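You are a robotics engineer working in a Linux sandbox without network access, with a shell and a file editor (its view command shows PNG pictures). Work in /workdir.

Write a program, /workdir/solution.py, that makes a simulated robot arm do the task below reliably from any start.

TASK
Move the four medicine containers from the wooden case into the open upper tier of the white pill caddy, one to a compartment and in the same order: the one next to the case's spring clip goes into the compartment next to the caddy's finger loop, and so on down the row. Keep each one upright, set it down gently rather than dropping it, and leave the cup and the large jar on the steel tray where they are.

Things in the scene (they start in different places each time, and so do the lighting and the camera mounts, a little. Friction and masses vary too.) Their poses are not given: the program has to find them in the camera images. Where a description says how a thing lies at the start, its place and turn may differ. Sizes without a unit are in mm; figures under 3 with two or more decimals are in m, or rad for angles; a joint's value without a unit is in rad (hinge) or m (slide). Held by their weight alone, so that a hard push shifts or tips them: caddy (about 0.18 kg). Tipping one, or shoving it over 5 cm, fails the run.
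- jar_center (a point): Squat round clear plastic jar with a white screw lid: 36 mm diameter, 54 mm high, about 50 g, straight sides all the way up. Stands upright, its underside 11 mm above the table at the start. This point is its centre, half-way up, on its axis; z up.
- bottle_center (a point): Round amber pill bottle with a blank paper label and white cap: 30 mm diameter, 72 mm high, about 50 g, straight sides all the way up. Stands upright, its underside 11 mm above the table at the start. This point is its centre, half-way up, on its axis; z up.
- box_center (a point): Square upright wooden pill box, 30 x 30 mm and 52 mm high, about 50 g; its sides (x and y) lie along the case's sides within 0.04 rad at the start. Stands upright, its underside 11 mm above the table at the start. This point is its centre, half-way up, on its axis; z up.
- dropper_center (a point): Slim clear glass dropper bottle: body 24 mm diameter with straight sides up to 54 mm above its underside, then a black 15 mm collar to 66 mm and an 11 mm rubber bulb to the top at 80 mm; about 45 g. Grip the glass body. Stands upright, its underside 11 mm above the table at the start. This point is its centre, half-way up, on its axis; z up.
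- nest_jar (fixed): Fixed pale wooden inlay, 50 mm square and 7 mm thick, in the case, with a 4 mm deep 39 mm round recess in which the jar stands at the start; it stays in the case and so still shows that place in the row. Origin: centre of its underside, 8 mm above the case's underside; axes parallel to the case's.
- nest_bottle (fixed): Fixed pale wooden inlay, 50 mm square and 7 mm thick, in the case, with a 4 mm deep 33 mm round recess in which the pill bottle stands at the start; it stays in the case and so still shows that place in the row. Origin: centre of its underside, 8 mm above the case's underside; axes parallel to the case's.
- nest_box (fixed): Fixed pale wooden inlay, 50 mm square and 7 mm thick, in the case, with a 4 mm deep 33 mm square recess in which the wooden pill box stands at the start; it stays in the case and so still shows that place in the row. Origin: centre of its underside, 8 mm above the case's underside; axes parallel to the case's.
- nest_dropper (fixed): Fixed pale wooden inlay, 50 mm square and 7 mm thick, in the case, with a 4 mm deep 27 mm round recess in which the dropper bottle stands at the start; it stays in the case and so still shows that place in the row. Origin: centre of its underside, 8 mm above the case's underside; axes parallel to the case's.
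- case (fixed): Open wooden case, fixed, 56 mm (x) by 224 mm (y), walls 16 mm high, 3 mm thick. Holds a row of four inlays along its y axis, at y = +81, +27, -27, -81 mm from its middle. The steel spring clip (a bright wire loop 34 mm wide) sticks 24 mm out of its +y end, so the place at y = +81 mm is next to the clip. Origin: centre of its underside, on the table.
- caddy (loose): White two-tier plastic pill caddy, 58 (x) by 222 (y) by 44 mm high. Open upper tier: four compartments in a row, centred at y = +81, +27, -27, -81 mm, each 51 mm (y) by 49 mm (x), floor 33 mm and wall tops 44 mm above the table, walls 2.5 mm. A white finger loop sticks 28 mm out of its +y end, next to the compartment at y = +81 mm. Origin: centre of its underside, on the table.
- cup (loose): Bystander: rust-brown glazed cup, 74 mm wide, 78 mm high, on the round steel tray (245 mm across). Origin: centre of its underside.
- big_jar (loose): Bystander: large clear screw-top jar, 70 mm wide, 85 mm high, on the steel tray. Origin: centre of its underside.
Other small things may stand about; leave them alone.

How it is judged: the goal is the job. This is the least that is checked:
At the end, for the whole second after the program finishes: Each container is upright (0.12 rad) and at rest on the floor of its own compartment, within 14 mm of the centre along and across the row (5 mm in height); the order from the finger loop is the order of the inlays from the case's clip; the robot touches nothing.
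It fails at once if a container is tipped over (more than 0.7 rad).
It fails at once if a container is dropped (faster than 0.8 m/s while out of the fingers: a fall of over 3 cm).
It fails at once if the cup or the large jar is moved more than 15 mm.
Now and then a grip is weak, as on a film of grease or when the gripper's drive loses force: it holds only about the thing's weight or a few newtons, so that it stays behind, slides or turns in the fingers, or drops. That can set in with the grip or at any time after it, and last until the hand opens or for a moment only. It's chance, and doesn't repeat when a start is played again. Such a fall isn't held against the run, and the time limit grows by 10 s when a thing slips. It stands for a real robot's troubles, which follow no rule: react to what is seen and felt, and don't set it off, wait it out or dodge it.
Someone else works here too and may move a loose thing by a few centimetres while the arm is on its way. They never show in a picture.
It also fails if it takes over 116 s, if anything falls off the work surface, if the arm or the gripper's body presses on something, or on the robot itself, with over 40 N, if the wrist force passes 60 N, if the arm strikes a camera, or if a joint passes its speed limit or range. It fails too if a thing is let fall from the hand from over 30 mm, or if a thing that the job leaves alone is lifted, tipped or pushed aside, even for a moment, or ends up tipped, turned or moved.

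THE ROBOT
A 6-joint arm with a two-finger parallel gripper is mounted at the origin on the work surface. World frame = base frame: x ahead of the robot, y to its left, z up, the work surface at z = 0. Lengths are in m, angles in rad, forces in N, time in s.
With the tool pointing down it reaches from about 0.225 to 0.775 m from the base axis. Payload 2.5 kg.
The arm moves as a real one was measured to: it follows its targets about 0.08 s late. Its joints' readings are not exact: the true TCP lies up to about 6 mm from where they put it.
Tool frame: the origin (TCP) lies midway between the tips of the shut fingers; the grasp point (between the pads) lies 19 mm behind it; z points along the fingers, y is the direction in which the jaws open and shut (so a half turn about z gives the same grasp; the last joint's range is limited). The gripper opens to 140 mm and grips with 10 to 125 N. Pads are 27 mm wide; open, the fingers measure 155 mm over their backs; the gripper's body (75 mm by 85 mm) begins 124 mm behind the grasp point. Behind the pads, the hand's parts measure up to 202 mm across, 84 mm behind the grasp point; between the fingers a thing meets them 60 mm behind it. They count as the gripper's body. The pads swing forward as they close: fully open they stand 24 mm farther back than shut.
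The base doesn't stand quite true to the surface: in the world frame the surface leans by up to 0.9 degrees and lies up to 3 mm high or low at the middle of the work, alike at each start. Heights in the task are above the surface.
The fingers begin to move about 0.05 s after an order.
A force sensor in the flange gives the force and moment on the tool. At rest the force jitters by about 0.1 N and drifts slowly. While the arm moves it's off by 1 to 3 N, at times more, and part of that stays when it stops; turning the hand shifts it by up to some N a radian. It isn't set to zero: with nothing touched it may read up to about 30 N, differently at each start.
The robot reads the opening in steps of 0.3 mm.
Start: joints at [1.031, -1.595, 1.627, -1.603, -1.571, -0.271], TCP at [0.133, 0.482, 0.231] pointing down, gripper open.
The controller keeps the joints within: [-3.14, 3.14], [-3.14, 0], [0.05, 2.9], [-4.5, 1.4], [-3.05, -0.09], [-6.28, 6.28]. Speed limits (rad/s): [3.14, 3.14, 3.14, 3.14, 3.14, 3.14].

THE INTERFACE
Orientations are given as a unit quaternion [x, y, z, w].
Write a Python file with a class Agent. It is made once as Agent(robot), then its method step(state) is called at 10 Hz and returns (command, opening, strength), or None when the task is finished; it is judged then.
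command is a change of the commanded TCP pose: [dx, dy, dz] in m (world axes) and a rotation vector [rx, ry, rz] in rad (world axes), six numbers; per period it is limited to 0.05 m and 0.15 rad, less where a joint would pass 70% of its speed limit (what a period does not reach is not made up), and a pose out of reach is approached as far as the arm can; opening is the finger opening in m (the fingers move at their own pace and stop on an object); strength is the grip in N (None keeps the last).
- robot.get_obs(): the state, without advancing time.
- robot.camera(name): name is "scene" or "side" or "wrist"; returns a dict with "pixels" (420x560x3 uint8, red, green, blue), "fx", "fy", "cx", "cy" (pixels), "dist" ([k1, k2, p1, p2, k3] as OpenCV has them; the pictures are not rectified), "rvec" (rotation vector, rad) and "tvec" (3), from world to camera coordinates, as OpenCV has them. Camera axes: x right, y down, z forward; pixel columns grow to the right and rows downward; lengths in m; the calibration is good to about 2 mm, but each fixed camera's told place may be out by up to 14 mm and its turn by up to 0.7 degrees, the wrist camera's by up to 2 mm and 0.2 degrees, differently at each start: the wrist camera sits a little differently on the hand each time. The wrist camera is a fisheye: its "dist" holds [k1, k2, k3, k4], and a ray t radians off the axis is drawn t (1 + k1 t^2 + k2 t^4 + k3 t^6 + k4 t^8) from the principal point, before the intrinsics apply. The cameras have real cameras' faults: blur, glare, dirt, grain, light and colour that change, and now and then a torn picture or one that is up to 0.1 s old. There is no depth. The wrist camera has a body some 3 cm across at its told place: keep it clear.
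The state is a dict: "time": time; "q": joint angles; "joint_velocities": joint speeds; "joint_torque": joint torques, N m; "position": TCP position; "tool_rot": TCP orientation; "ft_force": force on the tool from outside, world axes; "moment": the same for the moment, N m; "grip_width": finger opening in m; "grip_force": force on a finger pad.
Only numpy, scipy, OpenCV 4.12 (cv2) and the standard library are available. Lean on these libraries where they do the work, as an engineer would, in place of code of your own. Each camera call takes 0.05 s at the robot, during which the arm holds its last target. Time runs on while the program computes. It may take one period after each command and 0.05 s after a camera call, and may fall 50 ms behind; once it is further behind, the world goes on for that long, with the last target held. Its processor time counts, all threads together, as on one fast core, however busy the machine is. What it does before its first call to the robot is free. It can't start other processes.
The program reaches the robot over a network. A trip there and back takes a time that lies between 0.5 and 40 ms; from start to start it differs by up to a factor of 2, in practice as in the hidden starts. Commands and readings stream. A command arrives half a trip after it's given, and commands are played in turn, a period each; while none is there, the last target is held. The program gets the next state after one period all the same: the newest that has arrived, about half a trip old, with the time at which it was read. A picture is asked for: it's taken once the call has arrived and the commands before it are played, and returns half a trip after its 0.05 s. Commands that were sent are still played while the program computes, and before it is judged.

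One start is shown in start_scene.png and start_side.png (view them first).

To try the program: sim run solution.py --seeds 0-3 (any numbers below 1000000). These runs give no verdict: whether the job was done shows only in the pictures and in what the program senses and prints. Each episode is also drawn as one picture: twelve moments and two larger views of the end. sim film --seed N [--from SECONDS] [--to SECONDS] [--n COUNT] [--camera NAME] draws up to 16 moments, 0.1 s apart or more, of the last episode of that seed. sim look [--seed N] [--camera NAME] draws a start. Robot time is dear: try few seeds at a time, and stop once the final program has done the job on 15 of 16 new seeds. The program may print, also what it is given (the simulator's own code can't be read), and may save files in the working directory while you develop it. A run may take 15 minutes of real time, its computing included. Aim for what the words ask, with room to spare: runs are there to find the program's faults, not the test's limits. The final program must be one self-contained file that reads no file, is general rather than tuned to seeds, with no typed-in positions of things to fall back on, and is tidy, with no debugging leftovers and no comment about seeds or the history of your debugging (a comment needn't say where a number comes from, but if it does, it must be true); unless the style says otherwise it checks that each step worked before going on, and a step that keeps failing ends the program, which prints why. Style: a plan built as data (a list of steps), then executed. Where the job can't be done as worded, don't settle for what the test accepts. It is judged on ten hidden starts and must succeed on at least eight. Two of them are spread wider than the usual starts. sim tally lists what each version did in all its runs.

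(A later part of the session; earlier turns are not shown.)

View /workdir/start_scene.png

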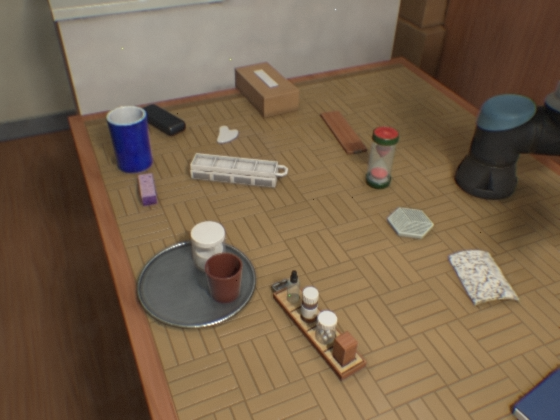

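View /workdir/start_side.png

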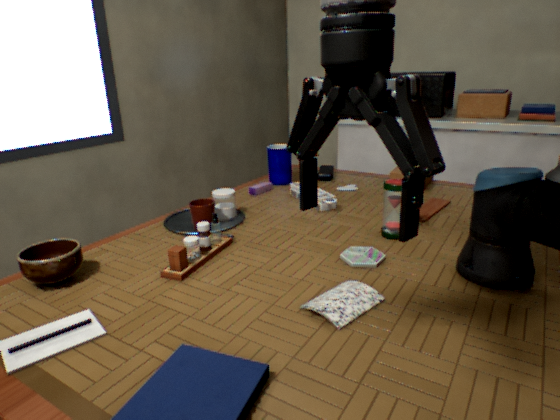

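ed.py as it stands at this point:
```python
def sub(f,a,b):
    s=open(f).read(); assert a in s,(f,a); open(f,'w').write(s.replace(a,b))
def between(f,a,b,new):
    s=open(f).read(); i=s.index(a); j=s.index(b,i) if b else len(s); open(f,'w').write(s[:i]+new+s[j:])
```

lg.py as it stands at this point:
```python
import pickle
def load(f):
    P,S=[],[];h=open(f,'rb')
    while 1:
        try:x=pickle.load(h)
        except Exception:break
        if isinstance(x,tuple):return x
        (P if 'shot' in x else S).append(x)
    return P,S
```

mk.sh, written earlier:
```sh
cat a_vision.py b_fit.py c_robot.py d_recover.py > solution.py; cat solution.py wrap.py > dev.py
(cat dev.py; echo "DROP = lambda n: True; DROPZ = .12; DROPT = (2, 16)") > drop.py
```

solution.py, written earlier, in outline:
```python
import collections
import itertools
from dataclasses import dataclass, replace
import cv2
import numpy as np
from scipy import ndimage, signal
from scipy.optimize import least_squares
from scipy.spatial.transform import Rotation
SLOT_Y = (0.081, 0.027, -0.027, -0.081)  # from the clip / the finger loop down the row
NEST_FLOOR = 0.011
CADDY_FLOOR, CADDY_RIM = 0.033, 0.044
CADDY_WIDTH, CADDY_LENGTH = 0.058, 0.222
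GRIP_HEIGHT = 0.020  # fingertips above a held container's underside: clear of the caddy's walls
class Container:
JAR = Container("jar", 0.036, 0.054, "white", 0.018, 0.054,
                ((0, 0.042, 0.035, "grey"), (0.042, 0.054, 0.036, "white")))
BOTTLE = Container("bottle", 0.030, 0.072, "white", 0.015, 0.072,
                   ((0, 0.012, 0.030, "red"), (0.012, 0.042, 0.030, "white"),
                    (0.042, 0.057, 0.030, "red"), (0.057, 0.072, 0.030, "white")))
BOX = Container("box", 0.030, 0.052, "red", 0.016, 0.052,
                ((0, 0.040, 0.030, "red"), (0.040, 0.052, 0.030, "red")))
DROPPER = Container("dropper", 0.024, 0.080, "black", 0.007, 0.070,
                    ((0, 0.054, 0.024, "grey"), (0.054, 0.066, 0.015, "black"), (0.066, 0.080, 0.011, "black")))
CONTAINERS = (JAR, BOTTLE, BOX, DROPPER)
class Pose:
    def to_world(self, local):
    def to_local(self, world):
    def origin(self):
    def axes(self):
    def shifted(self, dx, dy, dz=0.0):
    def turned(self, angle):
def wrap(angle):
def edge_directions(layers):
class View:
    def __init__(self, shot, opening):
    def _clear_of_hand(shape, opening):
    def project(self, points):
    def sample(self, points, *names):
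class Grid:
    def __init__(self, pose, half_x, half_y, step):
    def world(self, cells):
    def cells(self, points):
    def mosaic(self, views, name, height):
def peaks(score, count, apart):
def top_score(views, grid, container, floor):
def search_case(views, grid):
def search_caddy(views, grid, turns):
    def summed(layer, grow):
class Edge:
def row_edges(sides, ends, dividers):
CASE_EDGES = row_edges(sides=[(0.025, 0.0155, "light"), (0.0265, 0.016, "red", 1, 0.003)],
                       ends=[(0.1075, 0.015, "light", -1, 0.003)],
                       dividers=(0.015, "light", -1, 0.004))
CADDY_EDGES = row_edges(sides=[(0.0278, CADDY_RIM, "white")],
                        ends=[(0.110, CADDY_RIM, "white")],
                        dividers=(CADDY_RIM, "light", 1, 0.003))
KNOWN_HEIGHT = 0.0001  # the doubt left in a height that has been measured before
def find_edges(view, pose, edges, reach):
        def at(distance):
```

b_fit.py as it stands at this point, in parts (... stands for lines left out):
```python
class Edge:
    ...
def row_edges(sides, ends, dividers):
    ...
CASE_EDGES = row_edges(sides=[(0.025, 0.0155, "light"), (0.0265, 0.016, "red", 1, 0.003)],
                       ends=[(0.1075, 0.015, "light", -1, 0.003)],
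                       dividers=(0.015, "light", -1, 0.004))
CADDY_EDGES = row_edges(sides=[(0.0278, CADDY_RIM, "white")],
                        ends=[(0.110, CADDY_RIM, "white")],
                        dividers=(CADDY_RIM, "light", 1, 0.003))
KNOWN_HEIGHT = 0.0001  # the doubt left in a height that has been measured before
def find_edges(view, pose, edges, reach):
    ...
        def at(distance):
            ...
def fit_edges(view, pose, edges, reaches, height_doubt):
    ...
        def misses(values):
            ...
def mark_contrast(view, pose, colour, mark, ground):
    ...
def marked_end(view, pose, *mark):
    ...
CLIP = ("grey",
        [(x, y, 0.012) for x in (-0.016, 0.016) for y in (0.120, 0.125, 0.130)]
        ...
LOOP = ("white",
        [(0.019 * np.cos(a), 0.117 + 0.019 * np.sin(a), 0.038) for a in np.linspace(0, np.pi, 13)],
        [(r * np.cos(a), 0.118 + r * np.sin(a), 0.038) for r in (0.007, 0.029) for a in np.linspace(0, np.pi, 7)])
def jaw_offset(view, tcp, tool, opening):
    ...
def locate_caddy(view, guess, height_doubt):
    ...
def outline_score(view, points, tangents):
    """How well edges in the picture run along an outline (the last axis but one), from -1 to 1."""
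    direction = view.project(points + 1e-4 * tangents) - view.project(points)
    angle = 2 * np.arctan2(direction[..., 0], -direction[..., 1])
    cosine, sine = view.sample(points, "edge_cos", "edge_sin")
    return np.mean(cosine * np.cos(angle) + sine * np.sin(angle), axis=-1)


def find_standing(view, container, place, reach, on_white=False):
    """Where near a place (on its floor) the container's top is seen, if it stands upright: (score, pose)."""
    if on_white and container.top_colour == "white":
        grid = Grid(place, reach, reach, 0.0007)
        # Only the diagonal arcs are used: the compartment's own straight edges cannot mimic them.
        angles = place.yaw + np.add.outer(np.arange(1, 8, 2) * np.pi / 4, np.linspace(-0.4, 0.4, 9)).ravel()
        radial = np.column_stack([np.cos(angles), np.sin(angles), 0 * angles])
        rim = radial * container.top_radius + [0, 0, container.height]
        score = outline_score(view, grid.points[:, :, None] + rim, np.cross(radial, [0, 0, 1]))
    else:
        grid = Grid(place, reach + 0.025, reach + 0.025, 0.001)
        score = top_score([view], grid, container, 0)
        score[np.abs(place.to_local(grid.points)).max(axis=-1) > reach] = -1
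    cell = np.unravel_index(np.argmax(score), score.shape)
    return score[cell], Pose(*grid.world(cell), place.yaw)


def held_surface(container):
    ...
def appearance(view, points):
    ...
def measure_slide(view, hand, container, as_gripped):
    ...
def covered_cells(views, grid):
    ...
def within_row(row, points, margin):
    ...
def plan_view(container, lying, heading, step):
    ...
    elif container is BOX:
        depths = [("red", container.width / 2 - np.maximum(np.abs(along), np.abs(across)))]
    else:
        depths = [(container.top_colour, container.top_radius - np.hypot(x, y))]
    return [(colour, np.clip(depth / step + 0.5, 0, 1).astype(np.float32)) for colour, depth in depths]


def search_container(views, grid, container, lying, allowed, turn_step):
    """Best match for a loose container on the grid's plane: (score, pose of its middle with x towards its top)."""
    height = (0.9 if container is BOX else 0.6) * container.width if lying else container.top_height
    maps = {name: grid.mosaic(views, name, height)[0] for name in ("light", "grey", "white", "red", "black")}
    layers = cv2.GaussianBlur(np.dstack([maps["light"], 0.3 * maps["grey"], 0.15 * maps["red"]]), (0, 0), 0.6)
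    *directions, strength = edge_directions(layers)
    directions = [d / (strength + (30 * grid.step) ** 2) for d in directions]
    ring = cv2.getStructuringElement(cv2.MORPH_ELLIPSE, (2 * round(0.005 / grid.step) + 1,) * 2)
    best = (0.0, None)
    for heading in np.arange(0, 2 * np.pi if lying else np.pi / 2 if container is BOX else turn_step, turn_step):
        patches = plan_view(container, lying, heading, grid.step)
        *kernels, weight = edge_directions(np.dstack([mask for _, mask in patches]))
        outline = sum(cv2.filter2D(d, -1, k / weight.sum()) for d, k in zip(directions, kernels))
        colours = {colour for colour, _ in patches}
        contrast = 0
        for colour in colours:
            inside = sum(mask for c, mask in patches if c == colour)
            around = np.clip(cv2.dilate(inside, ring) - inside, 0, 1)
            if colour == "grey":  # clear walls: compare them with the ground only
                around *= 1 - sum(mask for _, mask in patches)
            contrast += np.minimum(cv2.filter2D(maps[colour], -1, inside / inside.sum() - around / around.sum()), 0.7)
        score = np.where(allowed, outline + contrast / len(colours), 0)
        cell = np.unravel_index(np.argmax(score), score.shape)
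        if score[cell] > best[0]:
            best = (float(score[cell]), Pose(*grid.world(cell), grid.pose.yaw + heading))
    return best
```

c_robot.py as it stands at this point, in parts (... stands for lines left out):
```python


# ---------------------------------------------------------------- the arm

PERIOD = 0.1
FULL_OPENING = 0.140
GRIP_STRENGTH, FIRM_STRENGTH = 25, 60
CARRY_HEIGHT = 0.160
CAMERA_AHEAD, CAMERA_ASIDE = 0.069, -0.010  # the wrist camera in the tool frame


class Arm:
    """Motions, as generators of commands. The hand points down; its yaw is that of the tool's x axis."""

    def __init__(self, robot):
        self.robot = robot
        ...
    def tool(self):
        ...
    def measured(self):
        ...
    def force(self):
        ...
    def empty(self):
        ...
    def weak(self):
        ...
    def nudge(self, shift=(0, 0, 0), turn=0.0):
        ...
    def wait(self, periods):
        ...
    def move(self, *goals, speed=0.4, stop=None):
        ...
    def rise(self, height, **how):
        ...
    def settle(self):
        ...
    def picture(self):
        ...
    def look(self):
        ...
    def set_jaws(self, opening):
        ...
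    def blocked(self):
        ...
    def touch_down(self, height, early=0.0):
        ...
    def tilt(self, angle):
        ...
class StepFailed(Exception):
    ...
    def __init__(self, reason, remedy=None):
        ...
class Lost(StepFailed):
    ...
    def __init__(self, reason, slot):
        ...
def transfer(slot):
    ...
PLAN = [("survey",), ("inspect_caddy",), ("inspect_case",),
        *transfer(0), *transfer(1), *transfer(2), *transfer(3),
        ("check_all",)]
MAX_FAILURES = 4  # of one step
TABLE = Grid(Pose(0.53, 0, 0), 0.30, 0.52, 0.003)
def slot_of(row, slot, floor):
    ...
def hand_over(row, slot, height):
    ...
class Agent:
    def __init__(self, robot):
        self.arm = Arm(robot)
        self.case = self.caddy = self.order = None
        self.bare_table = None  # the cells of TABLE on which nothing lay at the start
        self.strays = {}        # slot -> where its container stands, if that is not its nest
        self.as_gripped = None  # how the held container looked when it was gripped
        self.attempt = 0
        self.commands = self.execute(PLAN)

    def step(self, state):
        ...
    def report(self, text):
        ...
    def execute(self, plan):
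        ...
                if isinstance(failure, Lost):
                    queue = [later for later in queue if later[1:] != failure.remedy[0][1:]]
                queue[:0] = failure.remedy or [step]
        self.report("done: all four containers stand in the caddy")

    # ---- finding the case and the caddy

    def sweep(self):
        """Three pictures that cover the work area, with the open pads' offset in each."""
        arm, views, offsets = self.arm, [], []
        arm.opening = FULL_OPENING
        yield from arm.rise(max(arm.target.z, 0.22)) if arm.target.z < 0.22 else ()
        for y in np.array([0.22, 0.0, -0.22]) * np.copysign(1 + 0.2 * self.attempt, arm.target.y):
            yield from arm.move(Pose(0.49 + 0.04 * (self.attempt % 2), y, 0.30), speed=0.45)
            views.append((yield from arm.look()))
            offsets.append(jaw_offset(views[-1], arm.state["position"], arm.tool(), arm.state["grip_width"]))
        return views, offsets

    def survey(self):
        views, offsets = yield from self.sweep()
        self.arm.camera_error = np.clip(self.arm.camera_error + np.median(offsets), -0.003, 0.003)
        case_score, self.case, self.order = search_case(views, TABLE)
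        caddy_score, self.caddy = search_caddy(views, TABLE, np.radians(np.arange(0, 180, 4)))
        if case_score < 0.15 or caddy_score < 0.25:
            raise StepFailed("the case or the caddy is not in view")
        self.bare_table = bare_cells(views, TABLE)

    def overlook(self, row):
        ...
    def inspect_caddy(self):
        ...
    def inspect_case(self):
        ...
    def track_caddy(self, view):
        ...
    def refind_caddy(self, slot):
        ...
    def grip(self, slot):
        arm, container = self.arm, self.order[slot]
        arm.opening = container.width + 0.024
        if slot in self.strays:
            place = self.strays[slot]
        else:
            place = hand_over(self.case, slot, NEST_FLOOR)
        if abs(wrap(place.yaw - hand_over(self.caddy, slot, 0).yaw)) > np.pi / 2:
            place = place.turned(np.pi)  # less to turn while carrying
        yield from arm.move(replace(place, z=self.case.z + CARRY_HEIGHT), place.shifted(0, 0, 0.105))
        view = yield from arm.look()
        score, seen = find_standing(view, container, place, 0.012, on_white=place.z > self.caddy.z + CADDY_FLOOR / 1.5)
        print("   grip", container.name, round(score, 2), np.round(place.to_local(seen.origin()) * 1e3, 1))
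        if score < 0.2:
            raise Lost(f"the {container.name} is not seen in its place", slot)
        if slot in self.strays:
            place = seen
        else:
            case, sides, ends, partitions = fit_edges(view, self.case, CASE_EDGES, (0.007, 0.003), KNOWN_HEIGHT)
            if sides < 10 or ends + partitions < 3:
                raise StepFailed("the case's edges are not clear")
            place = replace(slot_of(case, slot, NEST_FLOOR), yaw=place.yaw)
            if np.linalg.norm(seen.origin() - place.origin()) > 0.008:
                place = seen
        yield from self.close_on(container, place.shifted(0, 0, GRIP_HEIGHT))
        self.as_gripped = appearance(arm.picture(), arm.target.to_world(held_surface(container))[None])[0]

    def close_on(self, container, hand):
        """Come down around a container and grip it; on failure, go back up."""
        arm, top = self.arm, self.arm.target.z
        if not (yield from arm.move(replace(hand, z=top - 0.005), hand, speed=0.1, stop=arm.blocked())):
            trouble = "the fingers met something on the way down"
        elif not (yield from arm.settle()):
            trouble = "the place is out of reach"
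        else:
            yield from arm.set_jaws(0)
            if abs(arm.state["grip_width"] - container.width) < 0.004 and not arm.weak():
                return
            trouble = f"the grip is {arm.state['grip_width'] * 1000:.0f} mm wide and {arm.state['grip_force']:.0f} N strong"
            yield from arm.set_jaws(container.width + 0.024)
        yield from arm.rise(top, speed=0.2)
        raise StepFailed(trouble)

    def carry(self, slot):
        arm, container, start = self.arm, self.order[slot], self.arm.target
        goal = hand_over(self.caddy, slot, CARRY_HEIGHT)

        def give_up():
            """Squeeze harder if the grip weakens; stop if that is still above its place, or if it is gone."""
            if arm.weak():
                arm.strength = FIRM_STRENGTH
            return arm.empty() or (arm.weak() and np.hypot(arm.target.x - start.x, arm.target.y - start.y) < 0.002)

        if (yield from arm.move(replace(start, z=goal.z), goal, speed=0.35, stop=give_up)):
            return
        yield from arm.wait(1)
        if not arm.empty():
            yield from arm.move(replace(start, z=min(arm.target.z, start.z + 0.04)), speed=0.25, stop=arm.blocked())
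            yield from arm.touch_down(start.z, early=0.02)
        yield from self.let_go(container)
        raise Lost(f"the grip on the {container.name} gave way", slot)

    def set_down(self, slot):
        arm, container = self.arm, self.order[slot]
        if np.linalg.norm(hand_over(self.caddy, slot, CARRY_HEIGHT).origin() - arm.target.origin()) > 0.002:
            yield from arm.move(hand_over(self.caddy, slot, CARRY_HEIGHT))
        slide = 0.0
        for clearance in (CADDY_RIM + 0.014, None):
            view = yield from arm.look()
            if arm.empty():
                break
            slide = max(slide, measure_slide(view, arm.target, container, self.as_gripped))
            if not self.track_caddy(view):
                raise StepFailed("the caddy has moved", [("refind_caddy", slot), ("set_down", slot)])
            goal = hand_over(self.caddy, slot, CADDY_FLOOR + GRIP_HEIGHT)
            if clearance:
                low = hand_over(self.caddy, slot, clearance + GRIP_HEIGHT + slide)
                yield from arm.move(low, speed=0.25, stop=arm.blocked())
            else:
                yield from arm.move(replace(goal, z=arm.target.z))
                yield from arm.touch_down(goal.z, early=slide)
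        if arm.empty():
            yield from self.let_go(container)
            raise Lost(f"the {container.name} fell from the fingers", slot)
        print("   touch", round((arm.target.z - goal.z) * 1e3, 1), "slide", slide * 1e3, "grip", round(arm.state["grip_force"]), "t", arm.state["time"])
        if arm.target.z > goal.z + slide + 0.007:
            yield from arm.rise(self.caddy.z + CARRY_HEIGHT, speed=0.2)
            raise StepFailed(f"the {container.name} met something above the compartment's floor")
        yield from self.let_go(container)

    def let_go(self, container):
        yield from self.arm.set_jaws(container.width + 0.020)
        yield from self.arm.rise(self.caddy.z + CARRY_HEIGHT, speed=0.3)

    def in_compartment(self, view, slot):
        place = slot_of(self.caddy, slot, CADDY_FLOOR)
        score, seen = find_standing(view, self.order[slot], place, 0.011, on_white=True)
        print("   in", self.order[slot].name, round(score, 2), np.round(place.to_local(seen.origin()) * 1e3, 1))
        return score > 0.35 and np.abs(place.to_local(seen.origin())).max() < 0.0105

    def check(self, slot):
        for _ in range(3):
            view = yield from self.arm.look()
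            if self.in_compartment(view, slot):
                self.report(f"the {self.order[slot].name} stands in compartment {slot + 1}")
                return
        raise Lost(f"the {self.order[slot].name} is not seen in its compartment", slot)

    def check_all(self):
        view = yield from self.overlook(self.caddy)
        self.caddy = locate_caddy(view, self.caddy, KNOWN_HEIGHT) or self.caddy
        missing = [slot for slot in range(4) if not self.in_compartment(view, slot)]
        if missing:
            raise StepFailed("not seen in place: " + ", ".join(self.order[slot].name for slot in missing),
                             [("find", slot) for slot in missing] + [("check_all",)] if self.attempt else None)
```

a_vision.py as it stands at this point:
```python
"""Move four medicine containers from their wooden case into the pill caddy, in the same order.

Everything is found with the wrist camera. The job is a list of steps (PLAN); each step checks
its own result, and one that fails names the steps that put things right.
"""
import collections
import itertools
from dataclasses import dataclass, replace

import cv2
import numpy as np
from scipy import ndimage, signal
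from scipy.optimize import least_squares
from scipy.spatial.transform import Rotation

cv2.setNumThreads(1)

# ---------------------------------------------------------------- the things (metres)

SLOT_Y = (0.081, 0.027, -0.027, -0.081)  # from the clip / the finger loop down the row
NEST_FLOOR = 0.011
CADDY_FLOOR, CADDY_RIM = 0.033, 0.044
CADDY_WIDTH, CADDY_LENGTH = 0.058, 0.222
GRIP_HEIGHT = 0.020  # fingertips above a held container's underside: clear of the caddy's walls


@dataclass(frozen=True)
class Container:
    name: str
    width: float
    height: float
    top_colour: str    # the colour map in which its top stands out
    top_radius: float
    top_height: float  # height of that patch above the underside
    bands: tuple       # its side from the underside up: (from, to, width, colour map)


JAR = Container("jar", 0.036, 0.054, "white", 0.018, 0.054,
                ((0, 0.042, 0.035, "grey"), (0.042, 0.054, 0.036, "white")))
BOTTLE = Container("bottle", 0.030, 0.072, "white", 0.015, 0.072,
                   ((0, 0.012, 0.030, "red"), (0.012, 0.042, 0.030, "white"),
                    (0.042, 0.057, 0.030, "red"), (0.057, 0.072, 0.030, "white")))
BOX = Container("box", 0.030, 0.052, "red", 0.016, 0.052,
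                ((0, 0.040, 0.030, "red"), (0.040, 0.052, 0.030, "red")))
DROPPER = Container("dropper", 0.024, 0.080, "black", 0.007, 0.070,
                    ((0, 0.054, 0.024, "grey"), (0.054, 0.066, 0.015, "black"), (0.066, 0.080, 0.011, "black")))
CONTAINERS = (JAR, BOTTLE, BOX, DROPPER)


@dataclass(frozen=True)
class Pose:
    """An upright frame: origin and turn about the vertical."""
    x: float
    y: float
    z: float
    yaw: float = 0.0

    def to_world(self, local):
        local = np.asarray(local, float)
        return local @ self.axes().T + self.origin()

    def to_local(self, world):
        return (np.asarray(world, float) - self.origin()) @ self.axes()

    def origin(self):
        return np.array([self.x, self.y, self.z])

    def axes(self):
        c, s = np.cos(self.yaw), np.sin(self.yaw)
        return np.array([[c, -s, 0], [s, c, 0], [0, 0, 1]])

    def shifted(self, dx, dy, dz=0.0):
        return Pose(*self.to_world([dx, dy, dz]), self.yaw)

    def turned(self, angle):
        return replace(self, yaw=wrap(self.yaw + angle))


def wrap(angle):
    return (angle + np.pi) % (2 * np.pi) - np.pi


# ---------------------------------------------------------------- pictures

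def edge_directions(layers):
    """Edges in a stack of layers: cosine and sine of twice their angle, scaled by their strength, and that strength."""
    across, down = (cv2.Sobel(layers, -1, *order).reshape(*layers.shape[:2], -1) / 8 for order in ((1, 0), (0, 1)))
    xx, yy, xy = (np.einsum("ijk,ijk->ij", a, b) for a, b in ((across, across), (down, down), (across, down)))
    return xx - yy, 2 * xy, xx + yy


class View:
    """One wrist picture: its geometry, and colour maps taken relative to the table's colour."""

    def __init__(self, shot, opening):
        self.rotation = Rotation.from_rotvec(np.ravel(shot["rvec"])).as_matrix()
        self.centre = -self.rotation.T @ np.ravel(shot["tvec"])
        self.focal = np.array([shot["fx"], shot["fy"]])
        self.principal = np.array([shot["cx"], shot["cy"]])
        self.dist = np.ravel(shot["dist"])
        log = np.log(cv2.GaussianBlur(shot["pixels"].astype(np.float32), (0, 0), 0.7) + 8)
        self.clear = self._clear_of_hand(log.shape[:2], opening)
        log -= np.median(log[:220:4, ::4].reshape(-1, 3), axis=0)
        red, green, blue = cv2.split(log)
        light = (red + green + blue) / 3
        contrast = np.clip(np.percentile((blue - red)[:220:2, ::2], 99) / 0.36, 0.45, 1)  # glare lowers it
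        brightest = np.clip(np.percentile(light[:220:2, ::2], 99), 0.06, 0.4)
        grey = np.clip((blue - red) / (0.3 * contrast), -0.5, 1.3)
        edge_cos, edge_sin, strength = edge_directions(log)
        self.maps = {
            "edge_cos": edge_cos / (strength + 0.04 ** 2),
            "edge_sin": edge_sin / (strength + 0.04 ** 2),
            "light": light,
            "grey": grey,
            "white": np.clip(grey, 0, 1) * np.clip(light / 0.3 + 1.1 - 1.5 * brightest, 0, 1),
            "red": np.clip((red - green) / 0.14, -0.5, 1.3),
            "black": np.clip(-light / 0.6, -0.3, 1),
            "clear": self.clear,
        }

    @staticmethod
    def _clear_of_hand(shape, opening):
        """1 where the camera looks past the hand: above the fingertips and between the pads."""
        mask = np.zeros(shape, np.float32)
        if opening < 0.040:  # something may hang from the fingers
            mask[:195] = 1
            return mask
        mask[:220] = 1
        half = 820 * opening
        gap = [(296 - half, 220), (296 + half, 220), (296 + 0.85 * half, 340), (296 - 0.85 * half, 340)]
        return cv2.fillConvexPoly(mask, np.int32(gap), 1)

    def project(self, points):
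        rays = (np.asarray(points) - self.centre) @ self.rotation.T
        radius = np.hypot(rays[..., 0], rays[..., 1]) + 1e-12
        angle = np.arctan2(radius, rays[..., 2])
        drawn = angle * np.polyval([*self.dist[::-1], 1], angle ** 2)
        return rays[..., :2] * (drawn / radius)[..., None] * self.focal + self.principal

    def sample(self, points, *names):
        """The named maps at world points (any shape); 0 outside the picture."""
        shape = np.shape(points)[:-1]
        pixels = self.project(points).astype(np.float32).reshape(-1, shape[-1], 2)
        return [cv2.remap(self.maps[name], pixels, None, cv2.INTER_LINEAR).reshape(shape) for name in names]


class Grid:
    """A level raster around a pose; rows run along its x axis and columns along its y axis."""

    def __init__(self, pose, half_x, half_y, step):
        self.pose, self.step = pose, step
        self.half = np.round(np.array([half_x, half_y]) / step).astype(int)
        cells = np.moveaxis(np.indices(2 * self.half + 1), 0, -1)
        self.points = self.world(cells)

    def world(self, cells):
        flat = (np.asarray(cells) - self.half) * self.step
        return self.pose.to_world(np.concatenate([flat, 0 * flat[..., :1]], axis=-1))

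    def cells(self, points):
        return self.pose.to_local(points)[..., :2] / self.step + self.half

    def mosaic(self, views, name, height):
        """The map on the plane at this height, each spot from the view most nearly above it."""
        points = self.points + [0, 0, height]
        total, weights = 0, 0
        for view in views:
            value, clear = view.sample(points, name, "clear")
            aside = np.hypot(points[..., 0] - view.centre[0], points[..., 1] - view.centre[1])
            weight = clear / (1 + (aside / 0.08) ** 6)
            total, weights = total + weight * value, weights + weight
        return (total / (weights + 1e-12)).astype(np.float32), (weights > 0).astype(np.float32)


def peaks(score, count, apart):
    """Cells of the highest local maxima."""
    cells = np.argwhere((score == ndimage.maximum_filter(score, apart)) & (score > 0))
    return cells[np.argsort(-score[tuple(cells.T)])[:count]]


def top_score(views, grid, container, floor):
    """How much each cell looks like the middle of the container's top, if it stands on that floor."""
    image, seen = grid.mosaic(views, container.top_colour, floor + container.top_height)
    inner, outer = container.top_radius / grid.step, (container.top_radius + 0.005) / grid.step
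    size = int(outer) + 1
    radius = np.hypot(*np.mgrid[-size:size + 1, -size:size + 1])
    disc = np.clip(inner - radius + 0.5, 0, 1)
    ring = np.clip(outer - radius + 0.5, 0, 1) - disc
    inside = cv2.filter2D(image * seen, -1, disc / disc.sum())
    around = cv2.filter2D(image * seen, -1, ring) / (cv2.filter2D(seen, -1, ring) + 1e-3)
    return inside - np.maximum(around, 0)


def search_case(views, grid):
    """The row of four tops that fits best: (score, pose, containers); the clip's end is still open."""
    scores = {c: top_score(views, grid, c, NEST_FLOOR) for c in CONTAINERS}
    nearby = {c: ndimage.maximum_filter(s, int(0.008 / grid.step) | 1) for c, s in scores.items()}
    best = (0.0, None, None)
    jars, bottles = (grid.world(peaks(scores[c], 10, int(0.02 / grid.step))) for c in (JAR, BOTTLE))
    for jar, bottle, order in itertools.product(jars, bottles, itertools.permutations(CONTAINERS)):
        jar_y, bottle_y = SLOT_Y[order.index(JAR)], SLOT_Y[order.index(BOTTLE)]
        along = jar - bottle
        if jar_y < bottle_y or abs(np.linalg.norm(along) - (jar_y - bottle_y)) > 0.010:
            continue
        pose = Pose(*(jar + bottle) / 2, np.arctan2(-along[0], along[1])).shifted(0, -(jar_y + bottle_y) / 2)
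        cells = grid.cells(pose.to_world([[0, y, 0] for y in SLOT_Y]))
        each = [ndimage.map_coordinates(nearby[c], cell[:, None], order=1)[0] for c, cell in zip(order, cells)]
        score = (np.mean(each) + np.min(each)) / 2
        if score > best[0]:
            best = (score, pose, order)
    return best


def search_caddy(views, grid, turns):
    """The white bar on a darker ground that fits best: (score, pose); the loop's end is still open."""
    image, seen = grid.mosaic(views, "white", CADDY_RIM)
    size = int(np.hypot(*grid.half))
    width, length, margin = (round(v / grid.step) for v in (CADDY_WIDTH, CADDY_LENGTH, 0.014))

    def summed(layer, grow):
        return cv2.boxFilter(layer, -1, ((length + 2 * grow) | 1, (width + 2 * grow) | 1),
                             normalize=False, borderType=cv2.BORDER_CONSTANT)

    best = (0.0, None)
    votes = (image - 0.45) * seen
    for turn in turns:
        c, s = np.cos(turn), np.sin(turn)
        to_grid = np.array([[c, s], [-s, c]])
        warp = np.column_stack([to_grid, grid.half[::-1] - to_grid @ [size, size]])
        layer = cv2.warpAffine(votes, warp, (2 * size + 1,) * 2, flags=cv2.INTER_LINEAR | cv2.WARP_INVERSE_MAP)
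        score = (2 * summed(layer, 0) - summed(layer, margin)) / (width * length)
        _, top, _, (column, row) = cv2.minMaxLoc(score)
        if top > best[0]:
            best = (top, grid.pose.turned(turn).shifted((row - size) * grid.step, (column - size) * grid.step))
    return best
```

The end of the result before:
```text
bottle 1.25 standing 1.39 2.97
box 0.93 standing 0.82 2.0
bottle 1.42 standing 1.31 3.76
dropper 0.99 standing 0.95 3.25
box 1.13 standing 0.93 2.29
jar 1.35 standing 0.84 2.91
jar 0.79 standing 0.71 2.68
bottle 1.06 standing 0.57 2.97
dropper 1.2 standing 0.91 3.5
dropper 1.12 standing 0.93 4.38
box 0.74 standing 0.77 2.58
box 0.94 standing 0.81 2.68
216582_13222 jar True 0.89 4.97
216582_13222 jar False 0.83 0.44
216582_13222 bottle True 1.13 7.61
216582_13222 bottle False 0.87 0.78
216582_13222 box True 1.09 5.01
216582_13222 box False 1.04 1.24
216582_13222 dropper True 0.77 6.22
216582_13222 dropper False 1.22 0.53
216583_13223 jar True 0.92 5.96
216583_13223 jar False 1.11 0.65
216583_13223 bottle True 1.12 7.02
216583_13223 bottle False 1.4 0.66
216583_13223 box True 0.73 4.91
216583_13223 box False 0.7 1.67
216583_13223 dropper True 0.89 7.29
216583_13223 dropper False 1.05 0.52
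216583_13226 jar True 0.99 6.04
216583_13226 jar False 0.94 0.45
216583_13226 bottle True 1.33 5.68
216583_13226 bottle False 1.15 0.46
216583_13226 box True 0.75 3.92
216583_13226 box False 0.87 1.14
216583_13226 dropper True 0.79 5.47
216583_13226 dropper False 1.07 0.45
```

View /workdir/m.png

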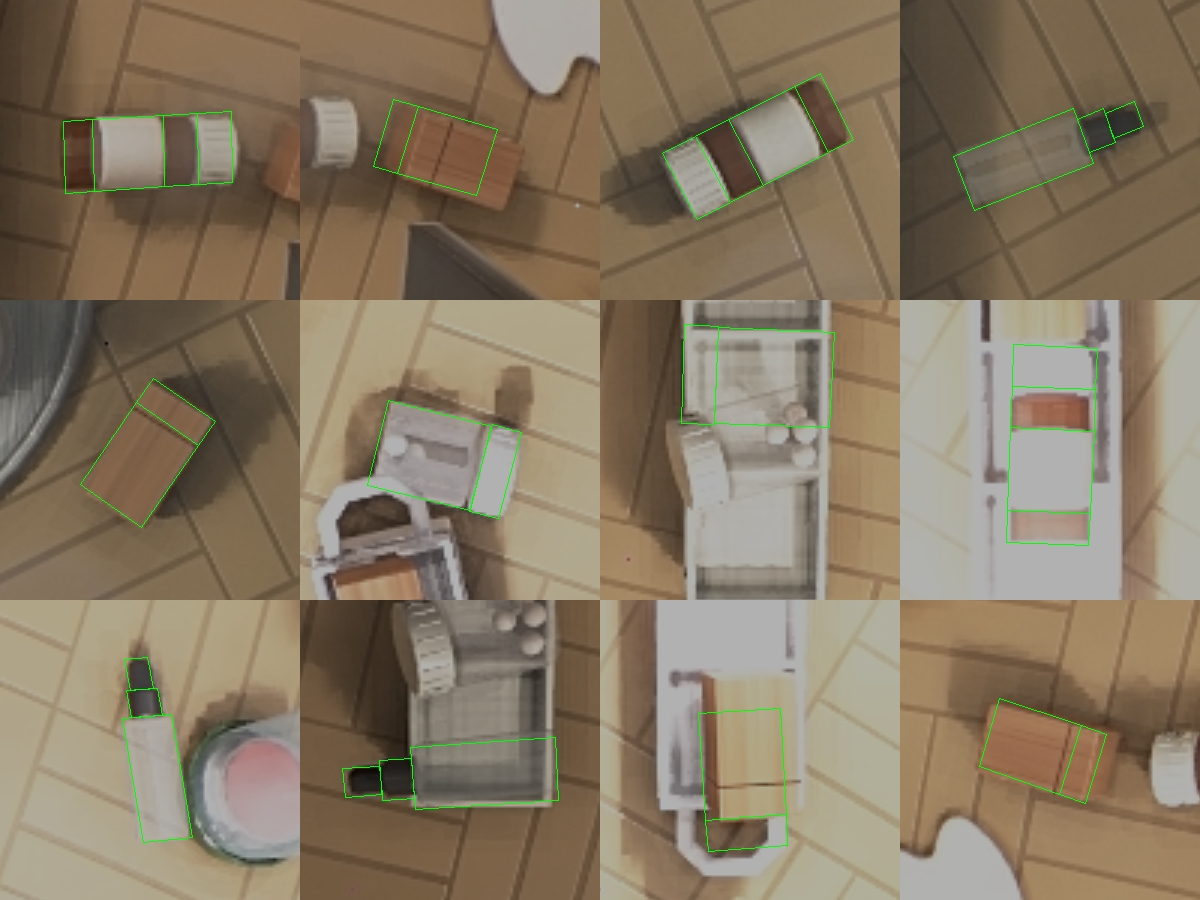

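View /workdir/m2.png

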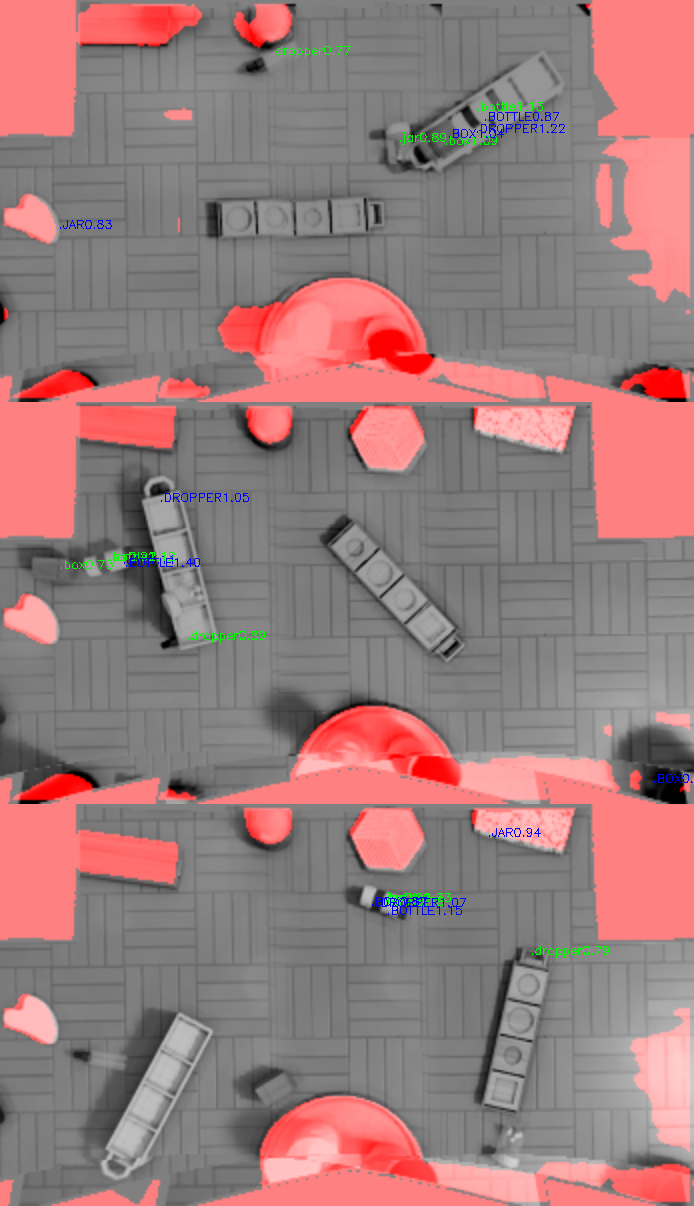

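```bash
cd /workdir; python3 - <<'E'
from ed import *
between('b_fit.py','def search_container',None,'''def match_container(views, grid, container, lying, headings):
    """For each cell, how well a container on the grid's plane fits with its middle there, and at which heading."""
    height = (0.9 if container is BOX else 0.6) * container.width if lying else container.top_height
    maps = {name: grid.mosaic(views, name, height)[0] for name in ("light", "grey", "white", "red", "black")}
    layers = cv2.GaussianBlur(np.dstack([maps["light"], 0.3 * maps["grey"], 0.15 * maps["red"]]), (0, 0), 0.6)
    *directions, strength = edge_directions(layers)
    directions = [d / (strength + (30 * grid.step) ** 2) for d in directions]
    ring = cv2.getStructuringElement(cv2.MORPH_ELLIPSE, (2 * round(0.005 / grid.step) + 1,) * 2)
    scores = []
    for heading in headings:
        patches = plan_view(container, lying, heading - grid.pose.yaw, grid.step)
        *kernels, weight = edge_directions(np.dstack([mask for _, mask in patches]))
        score = sum(cv2.filter2D(d, -1, k / weight.sum()) for d, k in zip(directions, kernels))
        colours = {colour for colour, _ in patches}
        for colour in colours:
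            inside = sum(mask for c, mask in patches if c == colour)
            around = np.clip(cv2.dilate(inside, ring) - inside, 0, 1)
            if colour == "grey":  # clear walls are compared with the ground only
                around *= 1 - sum(mask for _, mask in patches)
            contrast = cv2.filter2D(maps[colour], -1, inside / inside.sum() - around / around.sum())
            score += np.minimum(contrast, 0.7) / len(colours)
        scores.append(score)
    return np.max(scores, axis=0), np.asarray(headings)[np.argmax(scores, axis=0)]


def locate_container(view, place, container, lying, reach):
    """A loose container within reach of a place on its floor: (score, pose of its middle, x towards its top)."""
    turns = np.radians(np.arange(0, 360, 12) if lying else np.arange(0, 90, 12) if container is BOX else [0])
    for step in (0.0015, 0.001):
        grid = Grid(place, reach + container.height / 2 + 0.01, reach + container.height / 2 + 0.01, step)
        score, heading = match_container([view], grid, container, lying, turns)
        score[np.abs(place.to_local(grid.points)).max(axis=-1) > reach] = -1
        cell = np.unravel_index(np.argmax(score), score.shape)
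        place, reach = Pose(*grid.world(cell), heading[cell]), 0.006
        turns = heading[cell] + np.radians(np.add.outer([0, 180] if container is BOX else [0], [-6, -3, 0, 3, 6])).ravel()
    return score[cell], place
''')
sub('b_fit.py','''def find_standing(view, container, place, reach, on_white=False):
    """Where near a place (on its floor) the container's top is seen, if it stands upright: (score, pose)."""
    if on_white and container''','''def locate_in_caddy(view, container, place, reach):
    """Where near a place on the caddy's floor the top of the upright container is seen: (score, pose)."""
    if container''')
sub('c_robot.py','find_standing(view, self.order[slot], place, 0.011, on_white=True)','locate_in_caddy(view, self.order[slot], place, 0.011)')
sub('c_robot.py',"self.bare_table = None  # the cells of TABLE on which nothing lay at the start","self.clutter = None     # the cells of TABLE taken by things that are to be left alone")
sub('c_robot.py',"        self.bare_table = bare_cells(views, TABLE)\n","        self.clutter = covered_cells(views, TABLE) & ~self.rows(0.03)\n")
between('c_robot.py','        if slot in self.strays:\n            place = self.strays','    def close_on','''        place = self.strays.get(slot) or hand_over(self.case, slot, NEST_FLOOR)
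        if abs(wrap(place.yaw - hand_over(self.caddy, slot, 0).yaw)) > np.pi / 2:
            place = place.turned(np.pi)  # less to turn while carrying
        yield from arm.move(replace(place, z=self.case.z + CARRY_HEIGHT), place.shifted(0, 0, 0.105))
        view = yield from arm.look()
        if slot not in self.strays:
            case, sides, ends, partitions = fit_edges(view, self.case, CASE_EDGES, (0.006, 0.003), KNOWN_HEIGHT)
            print("   case", np.round(self.case.to_local(case.origin()) * 1e3, 1), sides, ends, partitions)
            if sides >= 10 and ends + partitions >= 3:
                place = replace(slot_of(case, slot, NEST_FLOOR), yaw=place.yaw)
            elif self.attempt == 0:  # later attempts may rely on the inspection: the case is fixed
                raise StepFailed("the case's edges are not clear")
        yield from self.close_on(slot, place.shifted(0, 0, GRIP_HEIGHT))
        self.as_gripped = appearance(arm.picture(), arm.target.to_world(held_surface(container))[None])[0]

''')
between('c_robot.py','    def close_on','    def carry','''    def close_on(self, slot, hand):
        """Come down around a container and grip it; on failure, go back up."""
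        arm, container, top = self.arm, self.order[slot], self.arm.target.z
        opening = arm.opening
        if not (yield from arm.move(replace(hand, z=top - 0.005), hand, speed=0.1, stop=arm.blocked())):
            failure = Lost("the fingers met something on the way down", slot)
        elif not (yield from arm.settle()):
            failure = StepFailed("the place is out of reach")
        else:
            yield from arm.set_jaws(0)
            width, force = arm.state["grip_width"], arm.state["grip_force"]
            if abs(width - container.width) < 0.004 and not arm.weak():
                return
            failure = Lost(f"the grip on the {container.name} is {width * 1000:.0f} mm wide and {force:.0f} N strong", slot)
            yield from arm.set_jaws(opening)
        yield from arm.rise(self.case.z + CARRY_HEIGHT, speed=0.2)
        raise failure

''')
sub('c_robot.py','''        yield from arm.rise(max(arm.target.z, 0.22)) if arm.target.z < 0.22 else ()
''','')
sub('c_robot.py','''    def sweep(self):''','''    def rows(self, margin):
        """The cells of TABLE under the case and the caddy."""
        return within_row(self.case, TABLE.points, margin) | within_row(self.caddy, TABLE.points, margin)

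    def sweep(self):''')
between('c_robot.py','    def in_compartment','    def check_all','''    def in_compartment(self, view, slot, sure=0.35):
        place = slot_of(self.caddy, slot, CADDY_FLOOR)
        score, seen = locate_in_caddy(view, self.order[slot], place, 0.011)
        print("   in", self.order[slot].name, round(score, 2), np.round(place.to_local(seen.origin()) * 1e3, 1))
        return score > sure and np.abs(place.to_local(seen.origin())).max() < 0.0105

    def check(self, slot):
        for _ in range(3):
            view = yield from self.arm.look()
            if self.in_compartment(view, slot):
                self.report(f"the {self.order[slot].name} stands in compartment {slot + 1}")
                return
        raise Lost(f"the {self.order[slot].name} is not seen in its compartment", slot)

''')
E
cat > d_recover.py <<'E'
    # ---- getting a lost container back

    def ground(self, x, y, lying):
        """The place on the table, the case or the caddy on which a thing at (x, y) would rest."""
        point = [x, y, 0]
        if within_row(self.caddy, point, 0):
            return Pose(x, y, self.caddy.z + (CADDY_RIM - 0.002 if lying else CADDY_FLOOR))
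        if within_row(self.case, point, 0):
            return Pose(x, y, self.case.z + (CASE_RIM if lying else NEST_FLOOR))
        nearness = [1 / np.hypot(x - row.x, y - row.y) for row in (self.case, self.caddy)]
        return Pose(x, y, np.average([self.case.z, self.caddy.z], weights=nearness))

    def room(self, points, taken):
        """The distance from each point to the nearest of the taken cells of TABLE."""
        distance = ndimage.distance_transform_edt(~taken) * TABLE.step
        return ndimage.map_coordinates(distance, np.moveaxis(TABLE.cells(points), -1, 0), order=1)

    def near_others(self, slot, points):
        """Which points are close to the places of the other three containers."""
        places = [slot_of(self.caddy if other in self.placed else self.case, other, 0)
                  for other in range(4) if other != slot]
        return np.any([np.hypot(points[..., 0] - p.x, points[..., 1] - p.y) < 0.025 for p in places], axis=0)

    def find(self, slot):
        """Look for a container: first below the hand, then at the likeliest spots on the whole table."""
        arm, container = self.arm, self.order[slot]
        self.placed.discard(slot)
        steps = yield from self.examine(slot, arm.target.origin())
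        if steps:
            return steps
        views, _ = yield from self.sweep()
        allowed = ~ndimage.binary_dilation(self.clutter, iterations=4) & ~self.near_others(slot, TABLE.points)
        lying, _ = match_container(views, TABLE, container, True, np.radians(np.arange(0, 360, 20)))
        standing, _ = match_container(views, TABLE, container, False, [0.0])
        for cell in peaks(np.maximum(lying, 0.7 * standing) * allowed, 4, 21):
            steps = yield from self.examine(slot, TABLE.world(cell))
            if steps:
                return steps
        raise StepFailed(f"the {container.name} is nowhere to be seen")

    def examine(self, slot, spot):
        """Look straight down on a spot. If the container is there, return the steps that it needs."""
        arm, container = self.arm, self.order[slot]
        arm.opening = FULL_OPENING
        x, y = spot[:2]
        for _ in range(2):
            yield from arm.move(Pose(x, y, CARRY_HEIGHT + 0.01, arm.target.yaw).shifted(-CAMERA_AHEAD, -CAMERA_ASIDE))
            view = yield from arm.look()
            lying_score, lying = locate_container(view, self.ground(x, y, True), container, True, 0.045)
            if lying_score < 0.7 or np.hypot(lying.x - x, lying.y - y) < 0.015:
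                break
            x, y = lying.x, lying.y
        standing_score, standing = locate_container(view, self.ground(x, y, False), container, False, 0.02)
        print("   examine", np.round([x, y], 3), "lying", round(lying_score, 2), np.round(lying.origin(), 3), round(lying.yaw, 2), "standing", round(standing_score, 2))
        if lying_score > 0.9 and not self.near_others(slot, lying.origin()):
            self.report(f"the {container.name} lies on its side")
            self.strays[slot] = replace(self.ground(lying.x, lying.y, True), yaw=lying.yaw)
            return [("stand_up", slot), *transfer(slot)]
        if within_row(self.caddy, [x, y, 0], 0.02):
            self.caddy = locate_caddy(view, self.caddy, KNOWN_HEIGHT) or self.caddy
            if self.in_compartment(view, slot, sure=0.45):
                self.report(f"the {container.name} stands in compartment {slot + 1}")
                self.placed.add(slot)
                return [("check", slot)]
        if standing_score < 0.9 or self.near_others(slot, standing.origin()):
            return None
        self.report(f"the {container.name} stands upright")
        self.strays.pop(slot, None)
        if np.linalg.norm(standing.origin() - slot_of(self.case, slot, NEST_FLOOR).origin()) > 0.006:
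            self.strays[slot] = self.roomiest_grip(standing, container)
        return transfer(slot)

    def roomiest_grip(self, standing, container):
        """The pose of an upright container, turned so that the jaws keep farthest from other things."""
        row = min((self.case, self.caddy), key=lambda r: np.hypot(r.x - standing.x, r.y - standing.y))
        first = standing if container is BOX else replace(standing, yaw=row.yaw)
        return max((first, first.turned(np.pi / 2)), key=lambda pose: self.room(
            pose.to_world([[0, -0.04, 0], [0, 0.04, 0]]), self.clutter | self.rows(0)).min())

    def clear_spot(self):
        """The place on the table with the most room to lean the hand both ways, x across the arm."""
        spots = [Pose(r * np.cos(a), r * np.sin(a), 0, a + np.pi / 2)
                 for r in np.arange(0.40, 0.61, 0.02) for a in np.arange(-0.7, 0.71, 0.05)]
        swept = np.array([spot.to_world([[d, 0, 0] for d in (-0.08, 0, 0.08)]) for spot in spots])
        room = self.room(swept, self.clutter | self.rows(0.005)).min(axis=1)
        if room.max() < 0.06:
            raise StepFailed("there is no room to stand it up")
        spot = spots[int(np.argmax(room))]
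        return replace(self.ground(spot.x, spot.y, False), yaw=spot.yaw)

    def stand_up(self, slot):
        """Lay a fallen container on a clear spot, grip it there with the hand leaning over, and swing it upright."""
        arm, container = self.arm, self.order[slot]
        loose = container.width + 0.010
        pivot = self.strays[slot].shifted(PIVOT_HEIGHT - container.height / 2, 0)
        fingers = pivot.to_world([[0, side * (container.width / 2 + 0.012), 0] for side in (-1, 1)])
        if self.room(fingers, self.clutter).min() < 0.005:
            raise StepFailed(f"the {container.name} lies against something that is to be left alone")
        spot = self.clear_spot()
        if abs(wrap(spot.yaw - pivot.yaw)) > np.pi / 2:
            spot = spot.turned(np.pi)

        def still_held():
            if arm.empty():
                yield from arm.rise(self.case.z + CARRY_HEIGHT)
                raise Lost(f"the {container.name} fell from the fingers", slot)

        arm.opening = container.width + 0.018
        yield from arm.move(replace(pivot, z=CARRY_HEIGHT), pivot.shifted(0, 0, 0.07))
        yield from self.close_on(slot, pivot.shifted(0, 0, 0.005))
        yield from arm.move(replace(pivot, z=CARRY_HEIGHT), replace(spot, z=CARRY_HEIGHT), spot.shifted(0, 0, 0.035),
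                            speed=0.3, stop=arm.empty)
        yield from arm.settle()
        yield from still_held()
        yield from arm.touch_down(spot.z + 0.005, early=0.008)
        yield from arm.set_jaws(loose)
        yield from arm.touch_down(spot.z - 0.002, early=0.001)  # the fingertips feel for the table
        table = arm.target.z + 0.001
        print("   table", round((table - spot.z) * 1e3, 1))
        yield from arm.rise(table + 0.014)
        yield from arm.tilt(np.pi / 4)
        yield from arm.set_jaws(0)
        yield from arm.rise(table + 0.050, speed=0.1)
        yield from arm.tilt(-np.pi / 2)
        dropped = arm.empty()
        if not dropped:
            yield from arm.touch_down(table + PIVOT_HEIGHT - 0.002, early=0.004)
            print("   stood", round((arm.target.z - table) * 1e3, 1))
            yield from arm.set_jaws(loose + 0.010)
        yield from arm.rise(table + 0.110, speed=0.15)
        yield from arm.tilt(np.pi / 4)
        yield from still_held()
        self.strays[slot] = replace(spot, z=table)
E
python3 - <<'E'
from ed import *
sub('d_recover.py','''        dropped = arm.empty()
        if not dropped:''','''        if not arm.empty():''')
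sub('d_recover.py','''            return [("stand_up", slot), *transfer(slot)]''','''            return [("stand_up", slot), ("find", slot)]''')
sub('d_recover.py','''        self.strays[slot] = replace(spot, z=table)
''','''        yield from arm.rise(self.case.z + CARRY_HEIGHT)
''')
sub('a_vision.py','NEST_FLOOR = 0.011','NEST_FLOOR, CASE_RIM = 0.011, 0.016')
sub('c_robot.py','CARRY_HEIGHT = 0.160\n','CARRY_HEIGHT = 0.160\nPIVOT_HEIGHT = 0.026  # where along a fallen container it is gripped, from its underside\n')
sub('c_robot.py','        self.as_gripped = None','        self.placed = set()     # the slots whose containers are in the caddy\n        self.as_gripped = None')
sub('c_robot.py','''compartment {slot + 1}")
                return
''','''compartment {slot + 1}")
                self.placed.add(slot)
                return
''')
sub('d_recover.py','''                self.report(f"the {container.name} stands in compartment {slot + 1}")
                self.placed.add(slot)
''','')
sub('mk.sh','lambda n: True','lambda n: n in (1, 5)')
E
sh mk.sh; cat > t10.py <<'E'
from lg import load
from solution import *
import glob,time,solution
for f in sorted(glob.glob('log/*'))[1:]:
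    P=load(f)[0]
    if len(P)<6: continue
    V=[View(p['shot'],.14) for p in P[:5]]
    s,p,o=search_case(V[:3],TABLE);far=np.linalg.norm(TABLE.points-p.origin(),axis=-1)>.13
    orig=solution.top_score
    solution.top_score=lambda *a:orig(*a)*far;s2=search_case(V[:3],TABLE)[0];solution.top_score=orig
    g=Grid(Pose(**P[4]['case']),.07,.19,.0012);s3,q,o=search_case([V[4]],g);q,a,b,c=fit_edges(V[4],q,CASE_EDGES,(.008,.004,.002),.01)
    out='%s coarse %.2f other %.2f | close %.2f %d %d %d clip %.2f |'%(f[4:16],s,s2,s3,a,b,c,marked_end(V[4],q,*CLIP))
    for k,C in enumerate(o):
        pl=slot_of(q,k,NEST_FLOOR);t=time.time()
        out+=' %s %.2f/%.2f'%(C.name,locate_container(V[4],pl,C,False,.01)[0],locate_container(V[4],pl.shifted(0,0,.005),C,True,.02)[0])
        if C in(JAR,BOTTLE): out+='(x%.2f)'%locate_container(V[4],pl,JAR if C is BOTTLE else BOTTLE,False,.01)[0]
    print(out,round(time.time()-t,2))
E
python3 t10.py
```

```text
215659_15631 coarse 0.50 other 0.11 | close 0.69 35 7 12 clip 0.82 | jar 1.48/0.93(x1.23) bottle 1.54/0.71(x1.35) box 1.41/1.12 dropper 1.63/0.59 1.26
215659_15632 coarse 0.48 other 0.12 | close 0.60 42 9 12 clip 0.62 | jar 1.55/0.98(x1.43) bottle 1.57/0.77(x1.30) box 1.20/1.01 dropper 1.48/0.66 1.29
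215659_15634 coarse 0.51 other 0.11 | close 0.57 32 6 12 clip 0.76 | box 1.25/1.23 jar 1.51/0.79(x1.14) dropper 1.62/0.61 bottle 1.23/0.56(x1.02) 1.39
215660_15635 coarse 0.54 other 0.12 | close 0.68 42 8 12 clip 0.82 | jar 1.60/0.88(x1.19) box 1.46/1.13 bottle 1.54/0.63(x1.21) dropper 1.46/0.50 1.95
215950_26696 coarse 0.28 other 0.16 | close 0.57 39 7 12 clip -0.63 | jar 1.60/0.84(x1.46) bottle 1.57/0.69(x1.27) dropper 1.44/0.65 box 1.15/1.29 1.65
215950_26699 coarse 0.47 other 0.13 | close 0.53 43 9 12 clip -0.79 | box 1.01/0.92 jar 1.62/0.85(x1.56) bottle 1.59/0.70(x1.42) dropper 1.46/0.60 1.76
215951_26695 coarse 0.47 other 0.11 | close 0.61 38 7 12 clip -0.77 | box 1.21/1.13 dropper 1.62/0.49 jar 1.56/0.80(x1.44) bottle 1.53/0.63(x1.29) 1.82
215951_26697 coarse 0.46 other 0.13 | close 0.54 29 8 12 clip 0.83 | jar 1.54/0.90(x1.41) bottle 1.54/0.75(x1.24) box 1.22/0.98 dropper 1.46/0.57 2.02
216001_30028 coarse 0.53 other 0.15 | close 0.61 48 9 12 clip 0.91 | box 1.26/1.09 jar 1.61/0.86(x1.53) bottle 1.60/0.69(x1.43) dropper 1.31/0.66 1.3
216021_31694 coarse 0.49 other 0.14 | close 0.57 37 7 12 clip 0.81 | jar 1.54/0.91(x1.30) box 1.19/1.04 bottle 1.56/0.75(x1.25) dropper 1.63/0.56 2.1
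216069_3313. coarse 0.52 other 0.12 | close 0.66 47 9 12 clip -0.83 | box 1.32/1.24 jar 1.59/0.88(x1.53) bottle 1.50/0.64(x1.20) dropper 1.50/0.57 2.06
216069_3345. coarse 0.57 other 0.14 | close 0.68 41 8 12 clip 0.96 | dropper 1.35/0.56 box 1.46/1.29 jar 1.59/0.85(x1.46) bottle 1.44/0.62(x1.22) 2.29
216582_13222 coarse 0.51 other 0.13 | close 0.43 32 10 9 clip -0.12 | box 0.78/0.81 jar 1.43/0.81(x0.98) bottle 1.20/0.80(x1.10) dropper 1.62/0.48 2.1
216583_13223 coarse 0.46 other 0.14 | close 0.62 48 10 12 clip -1.03 | dropper 1.36/0.57 jar 1.53/0.86(x1.25) bottle 1.51/0.89(x1.12) box 1.40/1.30 1.68
216583_13226 coarse 0.47 other 0.13 | close 0.65 36 5 12 clip -0.70 | box 1.27/1.24 dropper 1.65/0.59 jar 1.56/0.79(x1.35) bottle 1.51/0.48(x1.20) 2.03
```

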